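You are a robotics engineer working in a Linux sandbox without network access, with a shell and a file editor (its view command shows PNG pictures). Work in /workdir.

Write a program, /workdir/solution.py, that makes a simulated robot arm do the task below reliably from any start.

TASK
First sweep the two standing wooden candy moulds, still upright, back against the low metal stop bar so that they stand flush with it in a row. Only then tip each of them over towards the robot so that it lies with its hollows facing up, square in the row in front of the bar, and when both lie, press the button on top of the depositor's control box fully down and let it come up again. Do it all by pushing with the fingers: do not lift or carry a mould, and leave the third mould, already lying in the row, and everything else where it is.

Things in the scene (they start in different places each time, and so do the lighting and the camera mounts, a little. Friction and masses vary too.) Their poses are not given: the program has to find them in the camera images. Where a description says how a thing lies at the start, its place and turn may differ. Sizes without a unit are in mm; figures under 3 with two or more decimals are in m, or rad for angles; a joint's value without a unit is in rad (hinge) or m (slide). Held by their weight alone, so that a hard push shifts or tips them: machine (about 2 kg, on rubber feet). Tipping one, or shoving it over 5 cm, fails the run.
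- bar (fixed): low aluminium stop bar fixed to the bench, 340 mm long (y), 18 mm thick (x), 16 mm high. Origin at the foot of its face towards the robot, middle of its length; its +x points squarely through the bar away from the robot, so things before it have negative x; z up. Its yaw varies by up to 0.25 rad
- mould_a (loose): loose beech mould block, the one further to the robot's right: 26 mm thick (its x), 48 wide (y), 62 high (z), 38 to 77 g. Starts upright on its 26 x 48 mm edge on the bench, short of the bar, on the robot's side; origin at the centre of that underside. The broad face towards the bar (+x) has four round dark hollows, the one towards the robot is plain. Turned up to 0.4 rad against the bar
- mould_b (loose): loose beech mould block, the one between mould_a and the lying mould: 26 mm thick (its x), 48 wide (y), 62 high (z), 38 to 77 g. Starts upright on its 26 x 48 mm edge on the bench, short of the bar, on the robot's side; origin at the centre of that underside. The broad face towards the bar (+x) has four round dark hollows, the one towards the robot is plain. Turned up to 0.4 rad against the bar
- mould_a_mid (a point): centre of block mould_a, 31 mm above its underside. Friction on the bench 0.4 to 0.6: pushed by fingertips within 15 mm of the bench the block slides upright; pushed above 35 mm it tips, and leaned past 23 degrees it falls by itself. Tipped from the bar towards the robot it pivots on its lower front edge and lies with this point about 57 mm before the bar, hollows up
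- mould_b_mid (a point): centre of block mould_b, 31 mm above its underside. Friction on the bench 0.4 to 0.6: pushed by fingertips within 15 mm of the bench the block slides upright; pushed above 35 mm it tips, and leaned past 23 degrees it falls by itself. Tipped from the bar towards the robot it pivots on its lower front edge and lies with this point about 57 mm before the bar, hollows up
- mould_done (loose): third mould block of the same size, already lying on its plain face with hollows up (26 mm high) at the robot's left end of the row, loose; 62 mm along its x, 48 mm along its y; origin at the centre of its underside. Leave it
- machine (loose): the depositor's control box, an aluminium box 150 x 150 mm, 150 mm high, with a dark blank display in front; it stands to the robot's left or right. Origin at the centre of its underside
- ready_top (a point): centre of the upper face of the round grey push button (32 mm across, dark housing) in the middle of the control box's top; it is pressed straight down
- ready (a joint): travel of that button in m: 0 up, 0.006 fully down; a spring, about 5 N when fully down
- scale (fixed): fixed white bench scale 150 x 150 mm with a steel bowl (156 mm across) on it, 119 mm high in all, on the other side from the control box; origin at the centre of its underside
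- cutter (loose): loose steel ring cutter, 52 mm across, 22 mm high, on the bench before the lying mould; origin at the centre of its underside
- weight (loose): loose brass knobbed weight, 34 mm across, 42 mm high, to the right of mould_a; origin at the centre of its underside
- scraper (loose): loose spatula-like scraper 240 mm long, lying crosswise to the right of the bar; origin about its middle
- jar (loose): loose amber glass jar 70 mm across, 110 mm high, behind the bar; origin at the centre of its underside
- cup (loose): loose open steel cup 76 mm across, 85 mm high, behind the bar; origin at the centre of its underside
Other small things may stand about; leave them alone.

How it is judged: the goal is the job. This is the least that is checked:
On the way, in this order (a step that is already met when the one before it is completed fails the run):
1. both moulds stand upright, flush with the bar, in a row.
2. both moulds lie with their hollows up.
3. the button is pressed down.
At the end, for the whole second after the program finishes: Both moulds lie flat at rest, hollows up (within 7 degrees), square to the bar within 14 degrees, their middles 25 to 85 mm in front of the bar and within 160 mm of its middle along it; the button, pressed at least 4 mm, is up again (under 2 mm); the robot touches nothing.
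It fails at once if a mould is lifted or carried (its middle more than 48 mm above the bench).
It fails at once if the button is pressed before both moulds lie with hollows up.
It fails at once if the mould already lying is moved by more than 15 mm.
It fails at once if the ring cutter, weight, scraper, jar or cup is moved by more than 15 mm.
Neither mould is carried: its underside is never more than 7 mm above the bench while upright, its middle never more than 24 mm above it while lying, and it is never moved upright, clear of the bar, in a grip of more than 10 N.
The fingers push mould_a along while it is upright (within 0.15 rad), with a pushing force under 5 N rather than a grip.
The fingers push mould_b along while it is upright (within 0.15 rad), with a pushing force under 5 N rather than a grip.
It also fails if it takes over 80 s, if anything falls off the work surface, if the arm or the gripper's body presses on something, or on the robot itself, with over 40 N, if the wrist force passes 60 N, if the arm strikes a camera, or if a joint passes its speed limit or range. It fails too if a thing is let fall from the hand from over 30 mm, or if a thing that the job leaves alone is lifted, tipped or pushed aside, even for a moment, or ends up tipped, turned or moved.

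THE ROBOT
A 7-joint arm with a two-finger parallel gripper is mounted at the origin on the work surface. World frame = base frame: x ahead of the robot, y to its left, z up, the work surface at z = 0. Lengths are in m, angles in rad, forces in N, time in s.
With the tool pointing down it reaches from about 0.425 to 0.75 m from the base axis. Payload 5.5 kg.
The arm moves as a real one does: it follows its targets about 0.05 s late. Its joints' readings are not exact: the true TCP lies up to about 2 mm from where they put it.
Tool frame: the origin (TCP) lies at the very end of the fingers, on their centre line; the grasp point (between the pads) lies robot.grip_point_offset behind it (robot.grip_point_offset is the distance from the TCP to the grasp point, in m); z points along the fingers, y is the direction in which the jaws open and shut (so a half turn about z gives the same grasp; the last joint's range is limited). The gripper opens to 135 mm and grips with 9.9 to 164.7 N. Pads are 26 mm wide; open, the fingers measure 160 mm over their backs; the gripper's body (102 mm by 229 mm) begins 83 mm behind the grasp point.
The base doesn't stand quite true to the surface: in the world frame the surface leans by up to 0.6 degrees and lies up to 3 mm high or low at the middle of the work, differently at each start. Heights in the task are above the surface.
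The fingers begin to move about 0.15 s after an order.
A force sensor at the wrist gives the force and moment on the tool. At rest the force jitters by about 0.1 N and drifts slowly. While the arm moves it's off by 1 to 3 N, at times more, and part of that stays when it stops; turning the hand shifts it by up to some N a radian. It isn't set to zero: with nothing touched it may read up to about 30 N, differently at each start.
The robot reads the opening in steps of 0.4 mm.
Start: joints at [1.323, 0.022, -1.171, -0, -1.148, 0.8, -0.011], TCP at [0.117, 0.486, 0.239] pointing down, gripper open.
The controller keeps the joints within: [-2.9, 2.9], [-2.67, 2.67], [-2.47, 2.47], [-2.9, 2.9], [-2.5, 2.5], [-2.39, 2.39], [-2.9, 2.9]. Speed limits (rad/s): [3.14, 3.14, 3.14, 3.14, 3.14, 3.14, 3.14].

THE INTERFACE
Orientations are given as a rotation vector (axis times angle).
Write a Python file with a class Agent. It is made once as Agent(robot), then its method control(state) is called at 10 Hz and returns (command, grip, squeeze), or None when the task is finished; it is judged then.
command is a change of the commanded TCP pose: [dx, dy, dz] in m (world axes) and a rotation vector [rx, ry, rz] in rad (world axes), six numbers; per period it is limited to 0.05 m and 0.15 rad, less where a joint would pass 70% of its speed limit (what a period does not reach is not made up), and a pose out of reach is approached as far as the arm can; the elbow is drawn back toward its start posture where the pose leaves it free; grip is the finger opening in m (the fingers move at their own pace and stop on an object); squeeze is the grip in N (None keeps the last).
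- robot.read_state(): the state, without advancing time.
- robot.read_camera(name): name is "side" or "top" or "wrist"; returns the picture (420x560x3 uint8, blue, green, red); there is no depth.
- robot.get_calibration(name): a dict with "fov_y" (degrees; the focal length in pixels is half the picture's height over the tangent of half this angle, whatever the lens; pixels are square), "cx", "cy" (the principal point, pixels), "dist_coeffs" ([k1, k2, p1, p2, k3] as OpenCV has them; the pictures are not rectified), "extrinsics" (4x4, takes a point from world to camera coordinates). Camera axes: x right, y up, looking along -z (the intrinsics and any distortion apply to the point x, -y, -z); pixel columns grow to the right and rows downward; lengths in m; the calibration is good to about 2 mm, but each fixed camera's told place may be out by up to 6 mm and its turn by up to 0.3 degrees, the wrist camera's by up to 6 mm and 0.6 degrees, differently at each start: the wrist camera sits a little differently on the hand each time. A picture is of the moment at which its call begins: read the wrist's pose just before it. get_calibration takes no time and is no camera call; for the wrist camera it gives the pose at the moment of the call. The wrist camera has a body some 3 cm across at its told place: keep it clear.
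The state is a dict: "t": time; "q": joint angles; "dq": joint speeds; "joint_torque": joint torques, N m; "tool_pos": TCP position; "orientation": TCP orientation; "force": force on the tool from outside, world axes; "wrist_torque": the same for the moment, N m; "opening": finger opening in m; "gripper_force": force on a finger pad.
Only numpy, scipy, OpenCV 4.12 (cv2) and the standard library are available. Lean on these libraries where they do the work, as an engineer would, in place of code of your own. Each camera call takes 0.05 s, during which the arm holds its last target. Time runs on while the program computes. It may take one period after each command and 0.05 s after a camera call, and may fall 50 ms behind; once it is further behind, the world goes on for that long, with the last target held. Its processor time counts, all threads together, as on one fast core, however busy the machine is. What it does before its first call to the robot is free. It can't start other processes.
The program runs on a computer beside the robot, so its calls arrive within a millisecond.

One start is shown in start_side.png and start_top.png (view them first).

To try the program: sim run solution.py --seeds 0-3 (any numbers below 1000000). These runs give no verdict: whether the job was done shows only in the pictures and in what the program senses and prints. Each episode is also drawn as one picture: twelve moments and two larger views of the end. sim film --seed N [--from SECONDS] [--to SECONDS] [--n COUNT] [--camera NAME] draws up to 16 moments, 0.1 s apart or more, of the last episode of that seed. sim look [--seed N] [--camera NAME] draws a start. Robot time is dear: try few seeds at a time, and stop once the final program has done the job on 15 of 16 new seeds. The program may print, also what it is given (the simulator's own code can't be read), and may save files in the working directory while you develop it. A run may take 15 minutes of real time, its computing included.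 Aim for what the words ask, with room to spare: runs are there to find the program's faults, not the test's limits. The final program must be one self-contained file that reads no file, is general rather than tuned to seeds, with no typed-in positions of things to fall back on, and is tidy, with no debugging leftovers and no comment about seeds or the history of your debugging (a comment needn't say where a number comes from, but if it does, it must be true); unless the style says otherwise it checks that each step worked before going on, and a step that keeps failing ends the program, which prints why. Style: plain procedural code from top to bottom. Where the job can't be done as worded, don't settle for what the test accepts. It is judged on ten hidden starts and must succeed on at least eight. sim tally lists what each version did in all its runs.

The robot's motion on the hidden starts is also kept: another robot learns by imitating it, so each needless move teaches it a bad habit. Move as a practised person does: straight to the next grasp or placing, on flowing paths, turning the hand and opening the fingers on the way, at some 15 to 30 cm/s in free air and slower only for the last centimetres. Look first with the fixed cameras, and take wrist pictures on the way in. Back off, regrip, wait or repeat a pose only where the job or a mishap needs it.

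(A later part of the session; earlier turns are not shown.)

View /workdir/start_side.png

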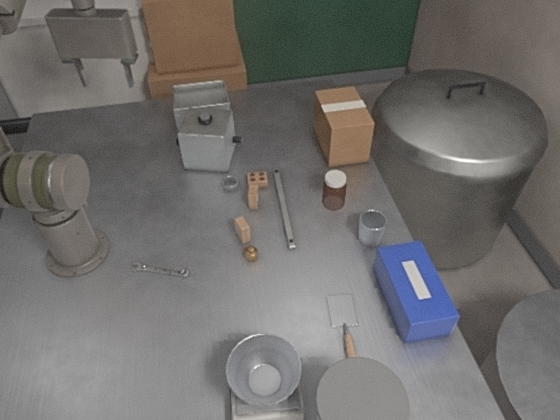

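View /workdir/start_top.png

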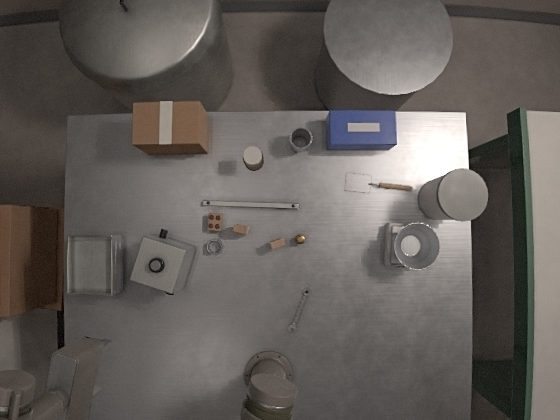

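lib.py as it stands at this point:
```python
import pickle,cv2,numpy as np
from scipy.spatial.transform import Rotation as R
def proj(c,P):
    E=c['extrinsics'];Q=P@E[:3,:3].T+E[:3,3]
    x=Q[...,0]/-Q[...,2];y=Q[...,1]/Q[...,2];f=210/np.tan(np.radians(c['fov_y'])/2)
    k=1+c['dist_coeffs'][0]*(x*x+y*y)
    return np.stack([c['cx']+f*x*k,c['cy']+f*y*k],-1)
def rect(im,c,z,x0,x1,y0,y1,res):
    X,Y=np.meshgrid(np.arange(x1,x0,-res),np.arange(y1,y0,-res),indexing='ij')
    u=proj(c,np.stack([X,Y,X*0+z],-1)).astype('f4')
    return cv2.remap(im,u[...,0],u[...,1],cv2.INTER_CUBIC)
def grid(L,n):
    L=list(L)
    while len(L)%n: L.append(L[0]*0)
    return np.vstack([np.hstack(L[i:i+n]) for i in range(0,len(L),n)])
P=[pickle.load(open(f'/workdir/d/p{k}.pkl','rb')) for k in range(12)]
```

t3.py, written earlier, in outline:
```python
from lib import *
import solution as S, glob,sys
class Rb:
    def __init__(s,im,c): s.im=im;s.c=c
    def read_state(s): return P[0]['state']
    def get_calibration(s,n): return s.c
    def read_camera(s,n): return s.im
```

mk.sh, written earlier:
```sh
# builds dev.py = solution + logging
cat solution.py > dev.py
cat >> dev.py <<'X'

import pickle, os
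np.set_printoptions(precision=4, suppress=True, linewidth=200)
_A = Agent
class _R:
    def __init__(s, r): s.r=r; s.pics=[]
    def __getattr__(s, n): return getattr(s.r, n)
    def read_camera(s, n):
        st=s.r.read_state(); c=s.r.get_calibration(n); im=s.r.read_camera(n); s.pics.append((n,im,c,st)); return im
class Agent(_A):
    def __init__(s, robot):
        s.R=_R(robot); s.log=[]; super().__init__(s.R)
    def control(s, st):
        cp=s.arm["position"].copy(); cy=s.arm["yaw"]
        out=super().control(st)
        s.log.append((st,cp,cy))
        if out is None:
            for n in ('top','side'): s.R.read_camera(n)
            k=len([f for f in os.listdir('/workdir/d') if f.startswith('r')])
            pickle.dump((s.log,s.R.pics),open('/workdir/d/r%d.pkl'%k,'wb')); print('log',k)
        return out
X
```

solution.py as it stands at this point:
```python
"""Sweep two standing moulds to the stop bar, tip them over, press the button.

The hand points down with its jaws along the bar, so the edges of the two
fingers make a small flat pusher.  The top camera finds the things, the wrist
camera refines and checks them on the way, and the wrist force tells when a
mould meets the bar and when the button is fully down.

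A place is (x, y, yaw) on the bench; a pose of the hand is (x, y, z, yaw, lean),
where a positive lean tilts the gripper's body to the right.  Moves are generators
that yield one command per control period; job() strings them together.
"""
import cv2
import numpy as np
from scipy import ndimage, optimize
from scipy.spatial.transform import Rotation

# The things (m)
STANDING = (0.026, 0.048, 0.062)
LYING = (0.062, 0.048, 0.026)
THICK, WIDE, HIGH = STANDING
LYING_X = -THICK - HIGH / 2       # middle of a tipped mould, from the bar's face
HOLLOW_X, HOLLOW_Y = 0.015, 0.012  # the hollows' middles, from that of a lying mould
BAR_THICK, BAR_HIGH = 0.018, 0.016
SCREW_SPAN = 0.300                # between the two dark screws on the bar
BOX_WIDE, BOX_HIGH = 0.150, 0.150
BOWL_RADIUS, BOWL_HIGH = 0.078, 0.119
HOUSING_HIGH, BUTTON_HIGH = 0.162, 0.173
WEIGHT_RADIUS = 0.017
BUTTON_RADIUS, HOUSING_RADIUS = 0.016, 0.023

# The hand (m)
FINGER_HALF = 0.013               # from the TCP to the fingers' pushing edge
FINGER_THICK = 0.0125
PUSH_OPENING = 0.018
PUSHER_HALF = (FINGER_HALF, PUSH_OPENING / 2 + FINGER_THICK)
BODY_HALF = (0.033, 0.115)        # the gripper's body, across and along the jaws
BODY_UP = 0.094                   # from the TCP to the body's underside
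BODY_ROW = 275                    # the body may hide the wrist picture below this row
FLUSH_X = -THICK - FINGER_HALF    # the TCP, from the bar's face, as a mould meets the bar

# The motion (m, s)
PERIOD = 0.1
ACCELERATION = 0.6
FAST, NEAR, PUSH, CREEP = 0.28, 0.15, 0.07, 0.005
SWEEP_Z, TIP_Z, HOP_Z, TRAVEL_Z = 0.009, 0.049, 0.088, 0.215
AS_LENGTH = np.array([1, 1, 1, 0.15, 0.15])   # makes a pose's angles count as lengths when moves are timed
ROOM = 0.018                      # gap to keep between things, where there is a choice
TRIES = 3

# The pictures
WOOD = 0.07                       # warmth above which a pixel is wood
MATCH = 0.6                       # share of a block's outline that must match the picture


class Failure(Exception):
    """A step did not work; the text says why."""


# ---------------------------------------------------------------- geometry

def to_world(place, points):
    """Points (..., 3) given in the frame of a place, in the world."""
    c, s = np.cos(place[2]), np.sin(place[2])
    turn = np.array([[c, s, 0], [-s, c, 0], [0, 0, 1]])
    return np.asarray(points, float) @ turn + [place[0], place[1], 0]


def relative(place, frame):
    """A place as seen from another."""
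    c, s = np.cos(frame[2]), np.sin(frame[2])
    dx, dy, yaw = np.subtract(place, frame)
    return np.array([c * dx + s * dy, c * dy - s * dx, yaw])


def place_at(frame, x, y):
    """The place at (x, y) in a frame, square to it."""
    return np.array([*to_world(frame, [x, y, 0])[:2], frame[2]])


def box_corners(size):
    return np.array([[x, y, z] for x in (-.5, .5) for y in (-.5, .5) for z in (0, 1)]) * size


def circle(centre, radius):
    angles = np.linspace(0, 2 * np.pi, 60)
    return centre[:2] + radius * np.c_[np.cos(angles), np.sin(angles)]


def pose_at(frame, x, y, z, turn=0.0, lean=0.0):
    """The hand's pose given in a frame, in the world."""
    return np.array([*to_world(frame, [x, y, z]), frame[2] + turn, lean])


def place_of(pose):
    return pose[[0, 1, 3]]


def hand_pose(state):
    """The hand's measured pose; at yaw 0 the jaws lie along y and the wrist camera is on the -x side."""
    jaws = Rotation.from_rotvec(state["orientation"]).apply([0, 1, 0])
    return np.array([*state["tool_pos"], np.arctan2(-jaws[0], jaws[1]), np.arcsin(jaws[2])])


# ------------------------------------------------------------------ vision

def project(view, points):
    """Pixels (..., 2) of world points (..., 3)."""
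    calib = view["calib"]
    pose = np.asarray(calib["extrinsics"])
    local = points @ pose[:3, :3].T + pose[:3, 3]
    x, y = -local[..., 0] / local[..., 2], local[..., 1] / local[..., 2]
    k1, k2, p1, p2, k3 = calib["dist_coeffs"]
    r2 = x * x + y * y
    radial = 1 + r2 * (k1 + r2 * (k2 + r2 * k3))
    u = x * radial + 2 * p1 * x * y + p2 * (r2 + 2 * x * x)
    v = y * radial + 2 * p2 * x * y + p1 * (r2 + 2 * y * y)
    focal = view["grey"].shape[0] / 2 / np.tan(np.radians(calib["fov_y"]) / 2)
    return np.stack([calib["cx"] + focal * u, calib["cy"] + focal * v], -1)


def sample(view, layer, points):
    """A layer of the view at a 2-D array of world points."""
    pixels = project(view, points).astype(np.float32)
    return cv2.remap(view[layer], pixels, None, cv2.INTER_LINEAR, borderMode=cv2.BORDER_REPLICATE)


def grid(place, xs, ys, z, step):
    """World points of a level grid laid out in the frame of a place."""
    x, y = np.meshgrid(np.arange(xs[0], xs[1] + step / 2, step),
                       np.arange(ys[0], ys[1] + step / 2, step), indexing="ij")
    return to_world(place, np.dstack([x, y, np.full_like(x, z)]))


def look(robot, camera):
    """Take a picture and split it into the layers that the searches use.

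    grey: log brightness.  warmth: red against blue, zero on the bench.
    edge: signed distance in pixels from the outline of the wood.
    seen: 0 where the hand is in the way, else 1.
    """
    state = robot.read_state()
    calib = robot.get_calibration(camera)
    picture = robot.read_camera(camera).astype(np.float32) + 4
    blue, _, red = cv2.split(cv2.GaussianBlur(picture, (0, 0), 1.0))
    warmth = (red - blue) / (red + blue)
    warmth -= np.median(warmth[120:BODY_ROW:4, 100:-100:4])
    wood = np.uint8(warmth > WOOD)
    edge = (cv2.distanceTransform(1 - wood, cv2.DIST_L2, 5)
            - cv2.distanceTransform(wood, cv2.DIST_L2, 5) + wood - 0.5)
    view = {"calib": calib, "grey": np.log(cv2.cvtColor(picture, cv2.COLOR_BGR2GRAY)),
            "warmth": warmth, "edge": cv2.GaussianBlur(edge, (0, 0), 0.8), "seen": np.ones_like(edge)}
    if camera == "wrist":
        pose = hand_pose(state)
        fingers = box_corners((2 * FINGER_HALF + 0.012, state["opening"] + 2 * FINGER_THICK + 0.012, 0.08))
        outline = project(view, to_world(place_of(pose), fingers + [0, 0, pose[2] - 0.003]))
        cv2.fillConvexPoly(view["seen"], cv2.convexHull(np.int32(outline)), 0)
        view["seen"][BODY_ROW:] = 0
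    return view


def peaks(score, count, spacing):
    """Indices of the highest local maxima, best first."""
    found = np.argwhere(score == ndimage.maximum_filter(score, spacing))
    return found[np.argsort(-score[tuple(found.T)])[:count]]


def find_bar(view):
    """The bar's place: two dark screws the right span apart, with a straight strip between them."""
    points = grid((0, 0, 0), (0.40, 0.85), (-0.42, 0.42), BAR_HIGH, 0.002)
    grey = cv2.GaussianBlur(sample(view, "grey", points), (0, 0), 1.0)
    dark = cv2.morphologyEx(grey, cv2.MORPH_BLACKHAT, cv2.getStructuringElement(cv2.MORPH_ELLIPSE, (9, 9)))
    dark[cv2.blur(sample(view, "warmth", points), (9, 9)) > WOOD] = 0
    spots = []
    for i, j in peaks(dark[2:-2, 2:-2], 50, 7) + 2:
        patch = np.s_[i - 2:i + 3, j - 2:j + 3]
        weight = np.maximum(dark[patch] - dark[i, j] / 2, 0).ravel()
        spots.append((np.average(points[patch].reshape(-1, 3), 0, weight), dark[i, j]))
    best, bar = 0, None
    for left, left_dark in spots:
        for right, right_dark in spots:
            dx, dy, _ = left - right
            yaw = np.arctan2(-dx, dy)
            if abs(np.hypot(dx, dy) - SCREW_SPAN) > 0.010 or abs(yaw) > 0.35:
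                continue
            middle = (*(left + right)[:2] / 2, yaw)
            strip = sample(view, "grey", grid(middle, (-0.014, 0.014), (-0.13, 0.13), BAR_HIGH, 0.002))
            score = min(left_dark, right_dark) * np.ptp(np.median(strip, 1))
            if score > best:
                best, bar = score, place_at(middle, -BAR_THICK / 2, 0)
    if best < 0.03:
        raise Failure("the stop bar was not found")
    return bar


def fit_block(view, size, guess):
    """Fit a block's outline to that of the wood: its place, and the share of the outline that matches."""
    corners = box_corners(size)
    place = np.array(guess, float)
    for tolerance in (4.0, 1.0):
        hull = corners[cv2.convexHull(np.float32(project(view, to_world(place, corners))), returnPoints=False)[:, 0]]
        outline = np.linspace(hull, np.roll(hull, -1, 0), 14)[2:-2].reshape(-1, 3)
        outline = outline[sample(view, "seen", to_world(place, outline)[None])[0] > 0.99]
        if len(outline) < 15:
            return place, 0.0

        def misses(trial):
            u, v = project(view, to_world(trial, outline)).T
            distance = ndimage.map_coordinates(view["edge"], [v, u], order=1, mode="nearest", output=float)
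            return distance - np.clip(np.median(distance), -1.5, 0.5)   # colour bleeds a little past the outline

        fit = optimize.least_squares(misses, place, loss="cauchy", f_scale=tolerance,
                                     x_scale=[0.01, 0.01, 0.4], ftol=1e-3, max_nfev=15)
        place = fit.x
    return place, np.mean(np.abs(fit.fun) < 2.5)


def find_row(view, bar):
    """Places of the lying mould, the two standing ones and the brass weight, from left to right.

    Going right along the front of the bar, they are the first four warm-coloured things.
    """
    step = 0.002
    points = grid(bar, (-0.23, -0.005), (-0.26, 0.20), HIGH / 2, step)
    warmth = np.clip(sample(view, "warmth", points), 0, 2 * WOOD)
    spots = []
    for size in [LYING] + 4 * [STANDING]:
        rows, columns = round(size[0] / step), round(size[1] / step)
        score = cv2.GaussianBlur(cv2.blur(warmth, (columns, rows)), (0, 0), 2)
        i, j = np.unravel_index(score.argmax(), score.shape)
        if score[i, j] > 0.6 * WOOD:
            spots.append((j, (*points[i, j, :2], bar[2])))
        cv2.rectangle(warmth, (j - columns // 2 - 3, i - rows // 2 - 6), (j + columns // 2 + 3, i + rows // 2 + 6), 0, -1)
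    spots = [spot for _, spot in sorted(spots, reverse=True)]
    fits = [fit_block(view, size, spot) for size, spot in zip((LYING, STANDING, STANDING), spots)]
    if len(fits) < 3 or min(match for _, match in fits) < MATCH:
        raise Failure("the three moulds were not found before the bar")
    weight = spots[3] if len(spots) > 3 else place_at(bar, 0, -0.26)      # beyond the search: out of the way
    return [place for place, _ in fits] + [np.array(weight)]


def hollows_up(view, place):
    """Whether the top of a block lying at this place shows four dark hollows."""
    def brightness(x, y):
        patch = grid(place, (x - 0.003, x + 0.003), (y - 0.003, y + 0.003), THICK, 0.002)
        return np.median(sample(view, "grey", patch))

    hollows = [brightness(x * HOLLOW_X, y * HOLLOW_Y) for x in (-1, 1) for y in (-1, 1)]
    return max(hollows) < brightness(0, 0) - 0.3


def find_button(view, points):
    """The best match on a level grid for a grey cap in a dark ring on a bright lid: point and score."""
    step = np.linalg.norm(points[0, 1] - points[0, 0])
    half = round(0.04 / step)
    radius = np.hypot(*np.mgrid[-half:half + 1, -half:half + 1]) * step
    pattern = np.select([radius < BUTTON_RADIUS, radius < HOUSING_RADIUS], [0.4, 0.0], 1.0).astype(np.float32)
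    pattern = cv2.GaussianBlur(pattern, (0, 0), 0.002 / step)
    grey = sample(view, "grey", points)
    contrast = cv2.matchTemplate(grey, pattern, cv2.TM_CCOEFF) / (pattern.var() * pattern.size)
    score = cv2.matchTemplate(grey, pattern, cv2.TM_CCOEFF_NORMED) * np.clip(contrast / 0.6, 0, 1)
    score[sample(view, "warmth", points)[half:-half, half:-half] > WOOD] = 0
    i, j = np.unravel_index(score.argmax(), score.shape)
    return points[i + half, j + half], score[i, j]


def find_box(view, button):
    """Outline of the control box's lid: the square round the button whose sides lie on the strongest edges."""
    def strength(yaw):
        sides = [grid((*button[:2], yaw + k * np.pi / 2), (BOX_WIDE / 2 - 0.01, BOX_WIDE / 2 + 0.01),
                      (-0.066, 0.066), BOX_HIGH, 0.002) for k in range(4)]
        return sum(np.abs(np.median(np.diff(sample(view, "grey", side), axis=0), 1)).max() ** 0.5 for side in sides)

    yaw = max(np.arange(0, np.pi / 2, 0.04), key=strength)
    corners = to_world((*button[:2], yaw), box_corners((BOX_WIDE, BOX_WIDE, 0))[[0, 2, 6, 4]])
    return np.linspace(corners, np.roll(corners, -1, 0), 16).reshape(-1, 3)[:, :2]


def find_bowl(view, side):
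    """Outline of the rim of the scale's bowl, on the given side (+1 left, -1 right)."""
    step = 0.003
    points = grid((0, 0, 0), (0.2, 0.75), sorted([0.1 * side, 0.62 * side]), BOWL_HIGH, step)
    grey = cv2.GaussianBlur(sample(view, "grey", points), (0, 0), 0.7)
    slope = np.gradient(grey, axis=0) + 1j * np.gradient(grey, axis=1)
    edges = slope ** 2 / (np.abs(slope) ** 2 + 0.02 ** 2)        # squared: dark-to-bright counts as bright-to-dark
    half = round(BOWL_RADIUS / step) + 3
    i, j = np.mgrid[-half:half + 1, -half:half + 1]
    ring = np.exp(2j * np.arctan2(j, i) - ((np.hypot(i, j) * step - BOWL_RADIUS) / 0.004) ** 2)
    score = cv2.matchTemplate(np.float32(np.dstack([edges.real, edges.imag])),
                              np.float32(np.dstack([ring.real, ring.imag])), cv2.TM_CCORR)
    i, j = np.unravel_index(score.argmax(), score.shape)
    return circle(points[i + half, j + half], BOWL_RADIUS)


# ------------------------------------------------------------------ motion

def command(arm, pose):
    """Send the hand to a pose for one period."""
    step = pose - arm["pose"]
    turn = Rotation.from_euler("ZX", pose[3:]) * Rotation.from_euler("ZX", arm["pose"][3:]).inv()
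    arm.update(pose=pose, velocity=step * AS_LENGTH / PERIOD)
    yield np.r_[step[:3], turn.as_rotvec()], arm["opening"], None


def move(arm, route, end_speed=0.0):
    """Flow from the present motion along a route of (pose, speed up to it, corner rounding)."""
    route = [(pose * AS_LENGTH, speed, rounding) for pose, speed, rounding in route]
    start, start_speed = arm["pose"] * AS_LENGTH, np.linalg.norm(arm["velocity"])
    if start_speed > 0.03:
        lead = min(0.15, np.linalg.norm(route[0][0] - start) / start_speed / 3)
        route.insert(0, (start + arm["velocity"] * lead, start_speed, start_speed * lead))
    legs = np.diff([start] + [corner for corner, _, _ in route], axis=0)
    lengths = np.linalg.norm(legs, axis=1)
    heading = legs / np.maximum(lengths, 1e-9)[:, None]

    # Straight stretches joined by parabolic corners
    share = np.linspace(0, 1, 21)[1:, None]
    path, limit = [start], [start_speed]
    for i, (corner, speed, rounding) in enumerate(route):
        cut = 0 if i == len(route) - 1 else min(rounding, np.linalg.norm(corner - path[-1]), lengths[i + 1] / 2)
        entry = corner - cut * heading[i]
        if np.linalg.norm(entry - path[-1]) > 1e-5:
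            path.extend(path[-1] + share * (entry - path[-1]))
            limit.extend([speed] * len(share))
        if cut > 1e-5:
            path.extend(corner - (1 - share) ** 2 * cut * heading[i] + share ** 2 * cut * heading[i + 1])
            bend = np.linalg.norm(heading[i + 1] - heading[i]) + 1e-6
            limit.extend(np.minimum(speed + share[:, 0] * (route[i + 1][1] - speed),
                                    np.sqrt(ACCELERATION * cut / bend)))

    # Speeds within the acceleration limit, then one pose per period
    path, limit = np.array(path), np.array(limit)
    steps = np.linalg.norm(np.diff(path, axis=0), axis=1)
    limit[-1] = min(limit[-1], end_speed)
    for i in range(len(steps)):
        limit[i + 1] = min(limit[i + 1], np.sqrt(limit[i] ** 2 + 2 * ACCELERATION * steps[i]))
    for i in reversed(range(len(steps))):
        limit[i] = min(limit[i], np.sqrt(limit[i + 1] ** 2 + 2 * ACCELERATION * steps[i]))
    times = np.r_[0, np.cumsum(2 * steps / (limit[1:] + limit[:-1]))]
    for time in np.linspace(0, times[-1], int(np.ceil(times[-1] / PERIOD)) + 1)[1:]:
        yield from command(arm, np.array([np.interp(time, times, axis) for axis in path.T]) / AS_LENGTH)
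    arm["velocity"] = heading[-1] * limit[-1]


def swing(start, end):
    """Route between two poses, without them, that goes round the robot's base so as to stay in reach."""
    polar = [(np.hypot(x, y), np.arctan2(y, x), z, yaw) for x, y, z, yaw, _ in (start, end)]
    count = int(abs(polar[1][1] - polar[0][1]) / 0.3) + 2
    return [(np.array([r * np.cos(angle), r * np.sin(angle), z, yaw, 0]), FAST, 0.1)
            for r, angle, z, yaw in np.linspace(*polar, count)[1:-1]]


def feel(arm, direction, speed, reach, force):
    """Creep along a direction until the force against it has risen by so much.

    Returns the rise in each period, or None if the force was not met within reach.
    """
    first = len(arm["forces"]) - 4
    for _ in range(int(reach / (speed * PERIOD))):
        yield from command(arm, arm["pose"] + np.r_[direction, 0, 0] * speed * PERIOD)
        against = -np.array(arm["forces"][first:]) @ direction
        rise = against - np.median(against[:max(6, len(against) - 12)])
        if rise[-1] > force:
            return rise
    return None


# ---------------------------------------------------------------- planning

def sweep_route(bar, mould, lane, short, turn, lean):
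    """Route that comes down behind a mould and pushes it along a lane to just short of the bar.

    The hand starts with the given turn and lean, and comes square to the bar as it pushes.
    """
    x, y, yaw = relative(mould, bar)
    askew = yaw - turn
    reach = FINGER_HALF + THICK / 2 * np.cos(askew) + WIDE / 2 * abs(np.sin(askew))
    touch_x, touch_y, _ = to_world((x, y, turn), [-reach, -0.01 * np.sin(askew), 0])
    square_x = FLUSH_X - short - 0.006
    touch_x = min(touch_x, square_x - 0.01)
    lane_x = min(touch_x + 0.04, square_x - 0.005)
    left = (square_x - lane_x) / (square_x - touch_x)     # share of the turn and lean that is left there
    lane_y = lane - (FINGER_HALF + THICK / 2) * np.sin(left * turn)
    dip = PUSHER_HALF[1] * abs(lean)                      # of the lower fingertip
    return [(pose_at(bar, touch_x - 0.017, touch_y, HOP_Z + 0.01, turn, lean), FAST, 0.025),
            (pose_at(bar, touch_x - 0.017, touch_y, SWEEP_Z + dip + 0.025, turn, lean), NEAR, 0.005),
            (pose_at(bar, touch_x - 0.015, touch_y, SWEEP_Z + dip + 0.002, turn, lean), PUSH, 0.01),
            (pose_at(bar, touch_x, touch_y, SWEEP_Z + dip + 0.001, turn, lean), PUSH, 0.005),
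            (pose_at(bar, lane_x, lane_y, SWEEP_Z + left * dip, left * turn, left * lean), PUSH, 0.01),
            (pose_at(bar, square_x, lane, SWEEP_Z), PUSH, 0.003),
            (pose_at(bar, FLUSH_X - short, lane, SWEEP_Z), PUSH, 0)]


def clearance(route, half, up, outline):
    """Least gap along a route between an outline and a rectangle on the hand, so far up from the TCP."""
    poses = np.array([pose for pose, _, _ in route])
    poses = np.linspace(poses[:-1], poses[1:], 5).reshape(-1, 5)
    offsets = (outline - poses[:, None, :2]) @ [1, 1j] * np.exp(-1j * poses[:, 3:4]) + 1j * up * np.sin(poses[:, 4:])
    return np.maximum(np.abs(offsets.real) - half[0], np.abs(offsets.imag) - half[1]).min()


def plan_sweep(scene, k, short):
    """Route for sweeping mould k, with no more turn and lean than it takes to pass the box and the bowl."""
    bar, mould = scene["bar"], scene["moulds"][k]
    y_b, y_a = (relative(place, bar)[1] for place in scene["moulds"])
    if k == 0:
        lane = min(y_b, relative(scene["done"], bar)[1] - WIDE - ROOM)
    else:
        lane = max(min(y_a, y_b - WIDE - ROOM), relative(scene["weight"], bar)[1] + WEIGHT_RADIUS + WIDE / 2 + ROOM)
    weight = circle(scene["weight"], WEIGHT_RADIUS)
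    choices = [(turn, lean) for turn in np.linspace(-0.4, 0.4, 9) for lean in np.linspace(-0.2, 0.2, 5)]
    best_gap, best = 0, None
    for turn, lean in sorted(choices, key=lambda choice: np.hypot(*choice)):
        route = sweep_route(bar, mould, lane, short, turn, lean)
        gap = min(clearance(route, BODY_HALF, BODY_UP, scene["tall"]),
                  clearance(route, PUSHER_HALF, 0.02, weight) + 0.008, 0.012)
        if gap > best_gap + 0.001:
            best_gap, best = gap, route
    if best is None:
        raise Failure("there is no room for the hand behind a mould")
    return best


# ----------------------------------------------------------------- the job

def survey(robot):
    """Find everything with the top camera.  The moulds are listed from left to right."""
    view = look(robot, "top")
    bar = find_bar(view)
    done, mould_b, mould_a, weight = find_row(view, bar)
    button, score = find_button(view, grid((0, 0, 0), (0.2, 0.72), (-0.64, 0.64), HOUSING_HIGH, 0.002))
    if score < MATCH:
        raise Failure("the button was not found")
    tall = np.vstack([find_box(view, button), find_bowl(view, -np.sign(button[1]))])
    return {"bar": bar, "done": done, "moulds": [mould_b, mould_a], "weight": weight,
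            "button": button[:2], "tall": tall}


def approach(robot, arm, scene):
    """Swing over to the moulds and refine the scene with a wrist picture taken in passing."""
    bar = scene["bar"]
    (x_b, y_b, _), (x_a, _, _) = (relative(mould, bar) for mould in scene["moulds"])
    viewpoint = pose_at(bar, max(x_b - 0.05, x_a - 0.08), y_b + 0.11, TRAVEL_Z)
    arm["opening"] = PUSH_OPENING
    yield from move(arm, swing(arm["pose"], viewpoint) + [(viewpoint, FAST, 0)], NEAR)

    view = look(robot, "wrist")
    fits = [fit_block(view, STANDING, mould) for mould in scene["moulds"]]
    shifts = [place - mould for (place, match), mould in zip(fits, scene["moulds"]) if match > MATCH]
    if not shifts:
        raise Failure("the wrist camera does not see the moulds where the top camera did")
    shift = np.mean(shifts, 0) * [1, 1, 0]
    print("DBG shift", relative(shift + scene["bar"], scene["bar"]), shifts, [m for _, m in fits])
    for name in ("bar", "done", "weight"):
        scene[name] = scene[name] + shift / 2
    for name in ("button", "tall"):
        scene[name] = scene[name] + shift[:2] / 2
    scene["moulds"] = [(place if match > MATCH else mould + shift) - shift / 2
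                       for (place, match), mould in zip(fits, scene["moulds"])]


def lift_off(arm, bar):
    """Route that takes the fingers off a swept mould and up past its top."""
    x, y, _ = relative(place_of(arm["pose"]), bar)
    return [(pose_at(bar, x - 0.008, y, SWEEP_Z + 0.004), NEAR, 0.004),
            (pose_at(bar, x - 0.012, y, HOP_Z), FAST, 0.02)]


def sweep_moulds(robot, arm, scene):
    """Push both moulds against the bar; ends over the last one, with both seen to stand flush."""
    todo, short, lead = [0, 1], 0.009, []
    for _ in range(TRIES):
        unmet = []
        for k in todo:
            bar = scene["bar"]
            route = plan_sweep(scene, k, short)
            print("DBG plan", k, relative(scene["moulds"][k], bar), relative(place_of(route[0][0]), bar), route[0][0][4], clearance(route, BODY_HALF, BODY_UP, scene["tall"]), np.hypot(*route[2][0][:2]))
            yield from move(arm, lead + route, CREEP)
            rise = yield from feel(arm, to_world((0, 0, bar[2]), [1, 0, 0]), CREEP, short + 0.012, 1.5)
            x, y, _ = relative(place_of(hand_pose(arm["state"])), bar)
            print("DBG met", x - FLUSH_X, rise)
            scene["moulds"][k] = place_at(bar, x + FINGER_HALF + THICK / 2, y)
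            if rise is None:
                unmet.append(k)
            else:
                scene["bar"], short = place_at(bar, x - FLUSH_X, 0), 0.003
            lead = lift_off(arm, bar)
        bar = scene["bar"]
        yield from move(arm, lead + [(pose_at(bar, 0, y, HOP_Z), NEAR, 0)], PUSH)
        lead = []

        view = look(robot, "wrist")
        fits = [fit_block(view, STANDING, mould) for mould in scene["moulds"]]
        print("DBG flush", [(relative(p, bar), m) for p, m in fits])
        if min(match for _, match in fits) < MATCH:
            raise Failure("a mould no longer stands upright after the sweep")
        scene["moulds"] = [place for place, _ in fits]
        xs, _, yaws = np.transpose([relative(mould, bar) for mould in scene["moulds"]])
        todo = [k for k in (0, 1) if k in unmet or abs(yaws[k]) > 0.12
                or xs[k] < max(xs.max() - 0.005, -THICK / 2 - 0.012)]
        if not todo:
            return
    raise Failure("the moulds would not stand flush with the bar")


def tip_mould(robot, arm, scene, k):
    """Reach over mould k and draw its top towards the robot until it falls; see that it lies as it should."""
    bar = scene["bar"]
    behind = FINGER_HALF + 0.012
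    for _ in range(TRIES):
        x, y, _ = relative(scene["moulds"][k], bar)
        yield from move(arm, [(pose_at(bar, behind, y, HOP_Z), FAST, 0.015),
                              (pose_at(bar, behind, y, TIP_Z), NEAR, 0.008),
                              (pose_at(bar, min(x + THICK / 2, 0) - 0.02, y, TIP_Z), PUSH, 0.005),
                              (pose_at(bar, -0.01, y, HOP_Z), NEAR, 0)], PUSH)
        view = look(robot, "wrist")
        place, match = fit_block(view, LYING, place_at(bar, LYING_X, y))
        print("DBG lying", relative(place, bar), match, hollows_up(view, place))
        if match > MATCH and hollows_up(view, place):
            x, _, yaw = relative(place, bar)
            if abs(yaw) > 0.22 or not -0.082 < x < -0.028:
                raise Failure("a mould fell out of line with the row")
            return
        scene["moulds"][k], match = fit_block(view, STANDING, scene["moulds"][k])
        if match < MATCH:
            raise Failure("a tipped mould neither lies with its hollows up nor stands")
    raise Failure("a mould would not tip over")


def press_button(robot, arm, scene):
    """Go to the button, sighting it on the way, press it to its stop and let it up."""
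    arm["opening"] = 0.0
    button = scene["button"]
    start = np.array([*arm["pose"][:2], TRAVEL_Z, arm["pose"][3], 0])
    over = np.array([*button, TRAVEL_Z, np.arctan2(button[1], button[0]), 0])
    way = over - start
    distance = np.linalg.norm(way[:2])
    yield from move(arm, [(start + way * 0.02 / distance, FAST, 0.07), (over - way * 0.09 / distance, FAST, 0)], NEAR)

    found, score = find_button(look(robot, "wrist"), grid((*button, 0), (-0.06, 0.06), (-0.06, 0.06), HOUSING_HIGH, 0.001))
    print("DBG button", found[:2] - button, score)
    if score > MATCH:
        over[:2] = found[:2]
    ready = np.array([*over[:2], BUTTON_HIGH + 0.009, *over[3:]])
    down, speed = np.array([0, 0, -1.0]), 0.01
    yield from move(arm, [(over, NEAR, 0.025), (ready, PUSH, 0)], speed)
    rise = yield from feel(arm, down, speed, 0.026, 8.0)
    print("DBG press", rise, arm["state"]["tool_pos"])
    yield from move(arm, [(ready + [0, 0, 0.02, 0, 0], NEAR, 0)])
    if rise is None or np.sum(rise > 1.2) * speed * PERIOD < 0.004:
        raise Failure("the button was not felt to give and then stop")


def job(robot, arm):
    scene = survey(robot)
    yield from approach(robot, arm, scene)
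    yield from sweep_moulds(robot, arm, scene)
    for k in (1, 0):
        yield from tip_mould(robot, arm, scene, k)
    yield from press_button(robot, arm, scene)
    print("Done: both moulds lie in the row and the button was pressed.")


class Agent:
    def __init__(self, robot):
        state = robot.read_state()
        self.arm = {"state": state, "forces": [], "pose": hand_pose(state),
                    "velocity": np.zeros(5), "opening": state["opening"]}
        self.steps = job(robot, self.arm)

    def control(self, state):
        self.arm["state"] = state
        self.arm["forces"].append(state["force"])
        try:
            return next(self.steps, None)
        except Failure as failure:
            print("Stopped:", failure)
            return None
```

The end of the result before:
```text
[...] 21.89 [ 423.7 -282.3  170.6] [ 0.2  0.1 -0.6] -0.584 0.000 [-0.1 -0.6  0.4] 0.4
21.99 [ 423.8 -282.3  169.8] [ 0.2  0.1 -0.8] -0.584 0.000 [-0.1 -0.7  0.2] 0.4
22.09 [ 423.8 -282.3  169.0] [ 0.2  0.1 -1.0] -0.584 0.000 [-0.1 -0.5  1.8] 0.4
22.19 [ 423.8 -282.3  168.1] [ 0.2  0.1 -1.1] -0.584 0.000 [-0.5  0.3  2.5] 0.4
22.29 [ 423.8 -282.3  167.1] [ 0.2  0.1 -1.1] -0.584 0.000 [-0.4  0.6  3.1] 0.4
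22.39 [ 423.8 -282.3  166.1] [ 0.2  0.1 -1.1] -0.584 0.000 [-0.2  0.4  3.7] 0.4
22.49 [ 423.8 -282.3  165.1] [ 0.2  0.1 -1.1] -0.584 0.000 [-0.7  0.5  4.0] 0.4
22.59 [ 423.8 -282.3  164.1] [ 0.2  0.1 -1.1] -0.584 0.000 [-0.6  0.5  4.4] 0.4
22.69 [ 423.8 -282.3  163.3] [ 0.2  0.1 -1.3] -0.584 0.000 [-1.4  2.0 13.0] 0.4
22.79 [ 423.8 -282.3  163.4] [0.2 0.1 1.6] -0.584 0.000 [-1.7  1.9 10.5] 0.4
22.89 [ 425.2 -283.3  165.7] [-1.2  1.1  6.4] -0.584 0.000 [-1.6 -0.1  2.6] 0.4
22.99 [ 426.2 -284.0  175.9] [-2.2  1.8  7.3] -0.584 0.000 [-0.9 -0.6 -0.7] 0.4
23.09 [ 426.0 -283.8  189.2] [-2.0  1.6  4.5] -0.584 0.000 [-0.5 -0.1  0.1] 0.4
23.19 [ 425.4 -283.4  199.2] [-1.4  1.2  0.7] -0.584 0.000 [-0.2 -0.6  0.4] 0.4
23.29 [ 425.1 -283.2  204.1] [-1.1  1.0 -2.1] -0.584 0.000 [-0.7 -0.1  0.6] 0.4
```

```bash
cd /workdir; python3 - <<'E'
s=open('solution.py').read()
def rep(a,b,n=1):
    global s
    assert s.count(a)>=1,a
    s=s.replace(a,b)
rep("SWEEP_Z + dip + 0.002","SWEEP_Z + dip + 0.005");rep("SWEEP_Z + dip + 0.001","SWEEP_Z + dip + 0.003")
rep("touch_x - 0.017","touch_x - 0.015");rep("touch_x - 0.015, touch_y, SWEEP_Z + dip + 0.005","touch_x - 0.014, touch_y, SWEEP_Z + dip + 0.005")
rep("abs(yaws[k]) > 0.12","abs(yaws[k]) > 0.18")
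rep("(pose_at(bar, -0.01, y, HOP_Z), NEAR, 0)], PUSH)","(pose_at(bar, -0.012, y, HOP_Z - 0.008), NEAR, 0)], PUSH)")
rep("(pose_at(bar, behind, y, TIP_Z), NEAR","(pose_at(bar, behind, y, TIP_Z + 0.002), NEAR")
open('solution.py','w').write(s)
E
sed -i 's/s.log=\[\]; super/s.log=[]; s.R.read_camera("side"); super/; s/for n in (.top.,.side.): s.R/for n in ("wrist","top"): s.R/' mk.sh
cat >> mk.sh <<'E'
sed -i 's/^    print("DBG shift".*/&; print("DBG side", _side(robot, scene))/' dev.py
cat >> dev.py <<'X'
def _side(robot, scene):
    return robot.sidebar is not None and relative(robot.sidebar, scene["bar"])
_survey=survey
def survey(robot):
    try: robot.sidebar=find_bar(look(robot,"side"))
    except Failure: robot.sidebar=None
    return _survey(robot)
X
E
sh mk.sh; sim run dev.py --seeds 5,210,244,262 | grep -v '^     '| sed 's/\[ *[-0-9. ]\{70,\}\]/[..]/'; sim tally
```

```text
seed 5: ran (26.77 s, 0.07 s of it while the program computed)
  peaks (forces smoothed over 0.04 s; joint_speed as a share of its limit): {'wrist_N': 14.09, 'joint_speed': 0.28}
  printed:
    DBG shift [-0.0077  0.0036  0.    ] [array([-0.0076,  0.003 , -0.012 ]), array([-0.0068,  0.0058, -0.1425])] [np.float64(1.0), np.float64(0.9166666666666666)]
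    DBG side [-0.0008  0.0063  0.0046]
    DBG plan 0 [-0.136   0.0524 -0.1693] [-0.183   0.0518  0.1   ] 0.2 0.013452937349656066 0.5106755834059555
    DBG met 0.001820547247094767 [ 0.2773  0.3743 -0.4981 -0.3805  0.0247  0.0183  0.     -0.014  -0.4959 -0.1352 -0.1218  0.0904  0.0301  0.3726 -0.0466  0.1463  0.2253  0.2588  0.4258  0.2241  0.2954  0.1777  0.1768  0.4172
    DBG plan 1 [-0.1364 -0.0824 -0.2572] [-0.1831 -0.0799  0.    ] 0.0 0.10898004406180471 0.45810689399678245
    DBG met 0.0013117601575356394 [..]
    DBG flush [(array([-0.0198,  0.0528, -0.0233]), np.float64(1.0)), (array([-0.0189, -0.0842,  0.0197]), np.float64(1.0))]
    DBG lying [-0.0626 -0.0838 -0.0123] 1.0 True
    DBG lying [-0.0631  0.0549 -0.0124] 1.0 True
    DBG button [-0.004 -0.005] 0.77907294
    DBG press [..] [0.3965 0.3938 0.1688]
    Done: both moulds lie in the row and the button was pressed.
    log 7
seed 210: ran (25.47 s, 0.07 s of it while the program computed)
  peaks (forces smoothed over 0.04 s; joint_speed as a share of its limit): {'wrist_N': 7.84, 'joint_speed': 0.17}
  printed:
    DBG shift [0.0034 0.0142 0.    ] [array([ 0.0017,  0.0136, -0.0228]), array([0.0035, 0.0151, 0.1122])] [np.float64(1.0), np.float64(1.0)]
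    DBG side [0.     0.0199 0.0017]
    DBG plan 0 [-0.0772  0.0383  0.5284] [-0.1285  0.0332  0.    ] 0.0 0.09842147773771158 0.5331556317856291
    DBG met -0.000874690321223448 [..]
    DBG plan 1 [-0.1374 -0.0714  0.0651] [-0.1856 -0.0649 -0.3   ] -0.2 0.011266164743547954 0.5021502252489475
    DBG met 7.910193411819755e-05 [..]
    DBG flush [(array([-0.0124,  0.0468, -0.0632]), np.float64(0.9833333333333333)), (array([-0.0101, -0.0642, -0.1001]), np.float64(0.8918918918918919))]
    DBG lying [-0.0557 -0.0637 -0.0052] 1.0 True
    DBG lying [-0.0553  0.0478  0.    ] 1.0 True
    DBG button [0.004 0.004] 0.730654
    DBG press [..] [ 0.4435 -0.3442  0.167 ]
    Done: both moulds lie in the row and the button was pressed.
    log 8
seed 244: ran (8.66 s, 0.06 s of it while the program computed)
  peaks (forces smoothed over 0.04 s; joint_speed as a share of its limit): {'wrist_N': 6.61, 'joint_speed': 0.18}
  printed:
    DBG shift [0.0004 0.0107 0.    ] [array([-0.0011,  0.0091,  0.0398]), array([0.0002, 0.0124, 0.0352])] [np.float64(1.0), np.float64(0.7666666666666667)]
    DBG side [ 0.0007  0.014  -0.0019]
    DBG plan 0 [-0.0863  0.0349 -0.0843] [-0.1293  0.0357  0.    ] 0.0 0.04469126541745368 0.4891962071185121
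    DBG met -0.002391152066706252 [..]
    Stopped: there is no room for the hand behind a mould
    log 5
seed 262: ran (25.38 s, 0.08 s of it while the program computed)
  peaks (forces smoothed over 0.04 s; joint_speed as a share of its limit): {'wrist_N': 13.98, 'joint_speed': 0.2}
  printed:
    DBG shift [0.0054 0.0001 0.    ] [array([ 0.006 , -0.0001,  0.0884]), array([0.0047, 0.002 , 0.0129])] [np.float64(1.0), np.float64(0.8833333333333333)]
    DBG side [-0.0015 -0.004  -0.0001]
    DBG plan 0 [-0.1043  0.0102  0.3017] [-0.1518  0.0073  0.    ] 0.0 0.08219789085511058 0.4194758258741681
    DBG met 0.0008156096585318559 [-0.2279  0.1375 -0.453   0.      0.2731  0.1142  0.2626  0.0626  0.0073 -0.0527 -0.4026 -0.3229 -0.3623 -0.301  -0.0129 -0.0297  0.1007  0.0095 -0.1121 -0.2195 -0.0053 -0.0686  0.053   1.4426
    DBG plan 1 [-0.0709 -0.1026  0.1056] [-0.1119 -0.1053  0.1   ] -0.2 0.011752607442025984 0.5070689615285839
    DBG met 0.00029172704170641467 [..]
    DBG flush [(array([-0.0155,  0.01  , -0.0725]), np.float64(1.0)), (array([-0.015 , -0.1045, -0.1511]), np.float64(0.8717948717948718))]
    DBG lying [-0.057  -0.1031  0.0075] 1.0 True
    DBG lying [-0.0577  0.0104 -0.002 ] 1.0 True
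    DBG button [ 0.   -0.01] 0.57278895
    DBG press [..] [0.3565 0.3353 0.1676]
    Done: both moulds lie in the row and the button was pressed.
    log 6
seed 5 drawn, picture: /workdir/pics/film_22_5.png
seed 210 drawn, picture: /workdir/pics/film_22_210.png
seed 244 drawn, picture: /workdir/pics/film_22_244.png
seed 262 drawn, picture: /workdir/pics/film_22_262.png
4 run
version 1, probe.py: 12 runs, on seeds 0-11; peak wrist force 0 N, highest fall 0 mm, largest shift of a thing to be left alone 0 mm
version 2, dev.py: 1 runs, on seeds 0; peak wrist force 12 N, highest fall 0 mm, largest shift of a thing to be left alone 0 mm
version 3, dev.py: 4 runs, on seeds 1-4; peak wrist force 14 N, highest fall 0 mm, largest shift of a thing to be left alone 0 mm
version 4, ex.py: 1 runs, on seeds 3; peak wrist force 4 N, highest fall 0 mm, largest shift of a thing to be left alone 0 mm
version 5, dev.py: 4 runs, on seeds 5,210,244,262; peak wrist force 14 N, highest fall 0 mm, largest shift of a thing to be left alone 0 mm
The program as it stands hasn't run.
```

```bash
cd /workdir; cat > t5.py <<'E'
from lib import *
import solution as S
class Rb:
    def __init__(s,p): s.p=p
    def read_state(s): return s.p[3]
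    def get_calibration(s,n): return s.p[2]
    def read_camera(s,n): return s.p[1]
def load(k): return pickle.load(open(f'd/r{k}.pkl','rb'))
if __name__=='__main__':
    log,pics=load(5); top=[p for p in pics if p[0]=='top'][0]
    sc=S.survey(Rb(top)); bar=sc['bar']
    im=rect(top[1],top[2],.04,.25,.65,-.4,0,.0005)
    px=lambda q:np.int32(np.c_[(0-q[:,1])/.0005,(.65-q[:,0])/.0005])
    for q in sc['tall']: cv2.circle(im,tuple(px(q[None])[0]),2,(0,0,255))
    for t in(0,.2,.4):
        r=S.sweep_route(bar,sc['moulds'][1],-.1,.003,t,0);p=r[2][0]
        for h in(S.BODY_HALF,S.PUSHER_HALF):
            cv2.polylines(im,[cv2.convexHull(px(S.to_world(S.place_of(p),S.box_corners((2*h[0],2*h[1],0)))))],True,(0,255,int(t*600)))
    print([S.relative(q,bar) for q in sc['moulds']+[sc['weight']]])
    for t in np.arange(-.2,.7,.1):
        print(round(t,1),[np.round([S.clearance(r,S.BODY_HALF,.094,sc['tall']),S.clearance(r,S.PUSHER_HALF,.02,S.circle(sc['weight'],.017))],3) for l in(0,-.2) for r in [S.sweep_route(bar,sc['moulds'][1],-.1,.003,t,l)]])
    L=[]
    for k in(6,8,1):
        log,pics=load(k);w=[p for p in pics if p[0]=='wrist']
        v=S.look(Rb(w[1]),'wrist');a=w[1][1].copy()
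        e=np.abs(v['edge'])<.5;a[e]=(0,255,0);a[v['seen']==0]//=2
        L+=[cv2.resize(a[150:300,180:520],None,fx=2,fy=2),cv2.resize(w[4][1][140:290,110:450],None,fx=2,fy=2)]
    cv2.imwrite('a.png',im);cv2.imwrite('b.png',grid(L,2))
E
python3 t5.py
```

View /workdir/a.png

View /workdir/b.png

```text
[array([-0.08550414,  0.03648247, -0.12404786]), array([-0.12188688, -0.10901317, -0.2526676 ]), array([-0.124, -0.152,  0.   ])]
-0.2 [array([-0.021,  0.009]), array([-0.019,  0.011])]
-0.1 [array([-0.017,  0.009]), array([-0.015,  0.012])]
0.0 [array([-0.011,  0.009]), array([-0.01 ,  0.012])]
0.1 [array([-0.006,  0.008]), array([-0.006,  0.012])]
0.2 [array([-0.007,  0.007]), array([-0.007,  0.011])]
0.3 [array([-0.008,  0.006]), array([-0.008,  0.009])]
0.4 [array([-0.01 ,  0.004]), array([-0.01 ,  0.007])]
0.5 [array([-0.012,  0.001]), array([-0.012,  0.004])]
0.6 [array([-0.015, -0.002]), array([-0.015,  0.001])]
```

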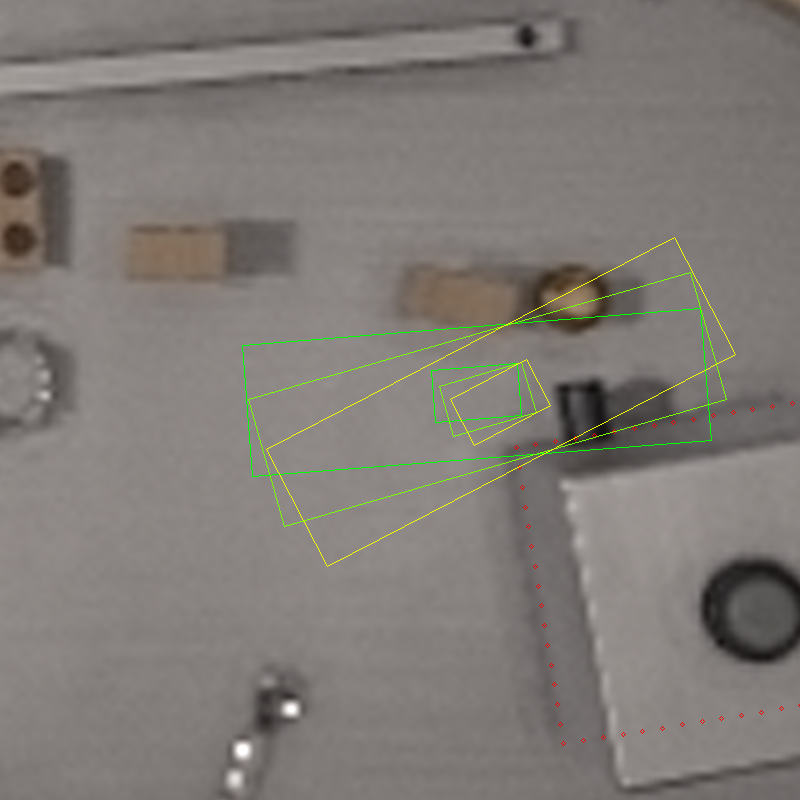

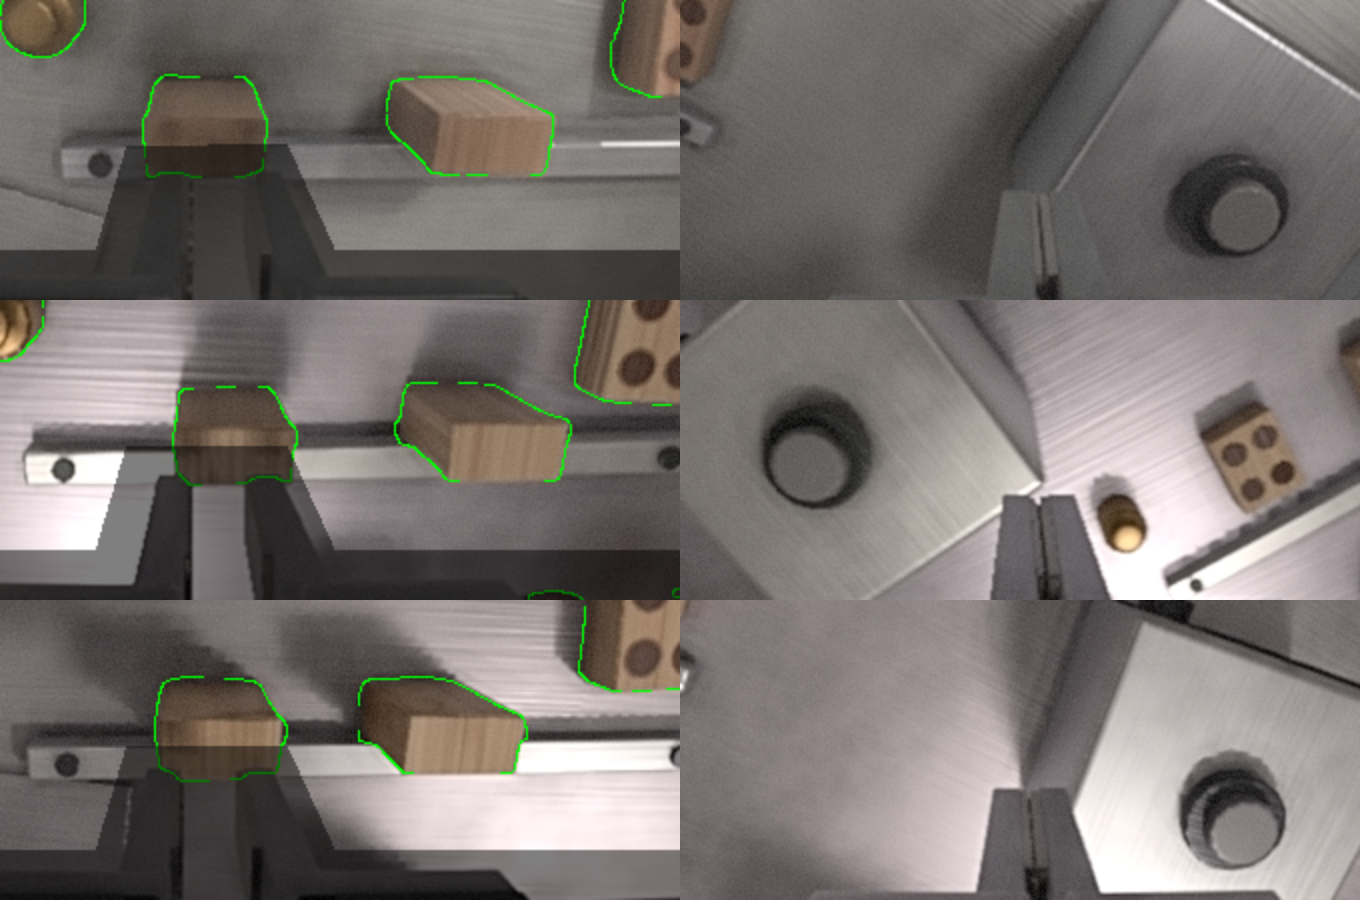

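```bash
cd /workdir; cat > t6.py <<'E'
from t3 import *
L=[]
for k,im,c in cases:
    v=S.look(Rb(im,c),'top');bar=S.find_bar(v)
    g=S.grid(bar,(-.02,.15),(-.16,.12),.06,.001)[::-1,::-1]
    a=cv2.remap(im,proj(c,g).astype('f4'),None,cv2.INTER_CUBIC)
    cv2.line(a,(40,150-41),(240,150-41),(0,0,255));cv2.putText(a,str(k),(5,165),0,.5,(0,255,255));L.append((-bar[0],a))
L.sort(key=lambda t:t[0])
cv2.imwrite('a.png',grid([a for _,a in L[:54]],6))
E
python3 t6.py
```

View /workdir/a.png

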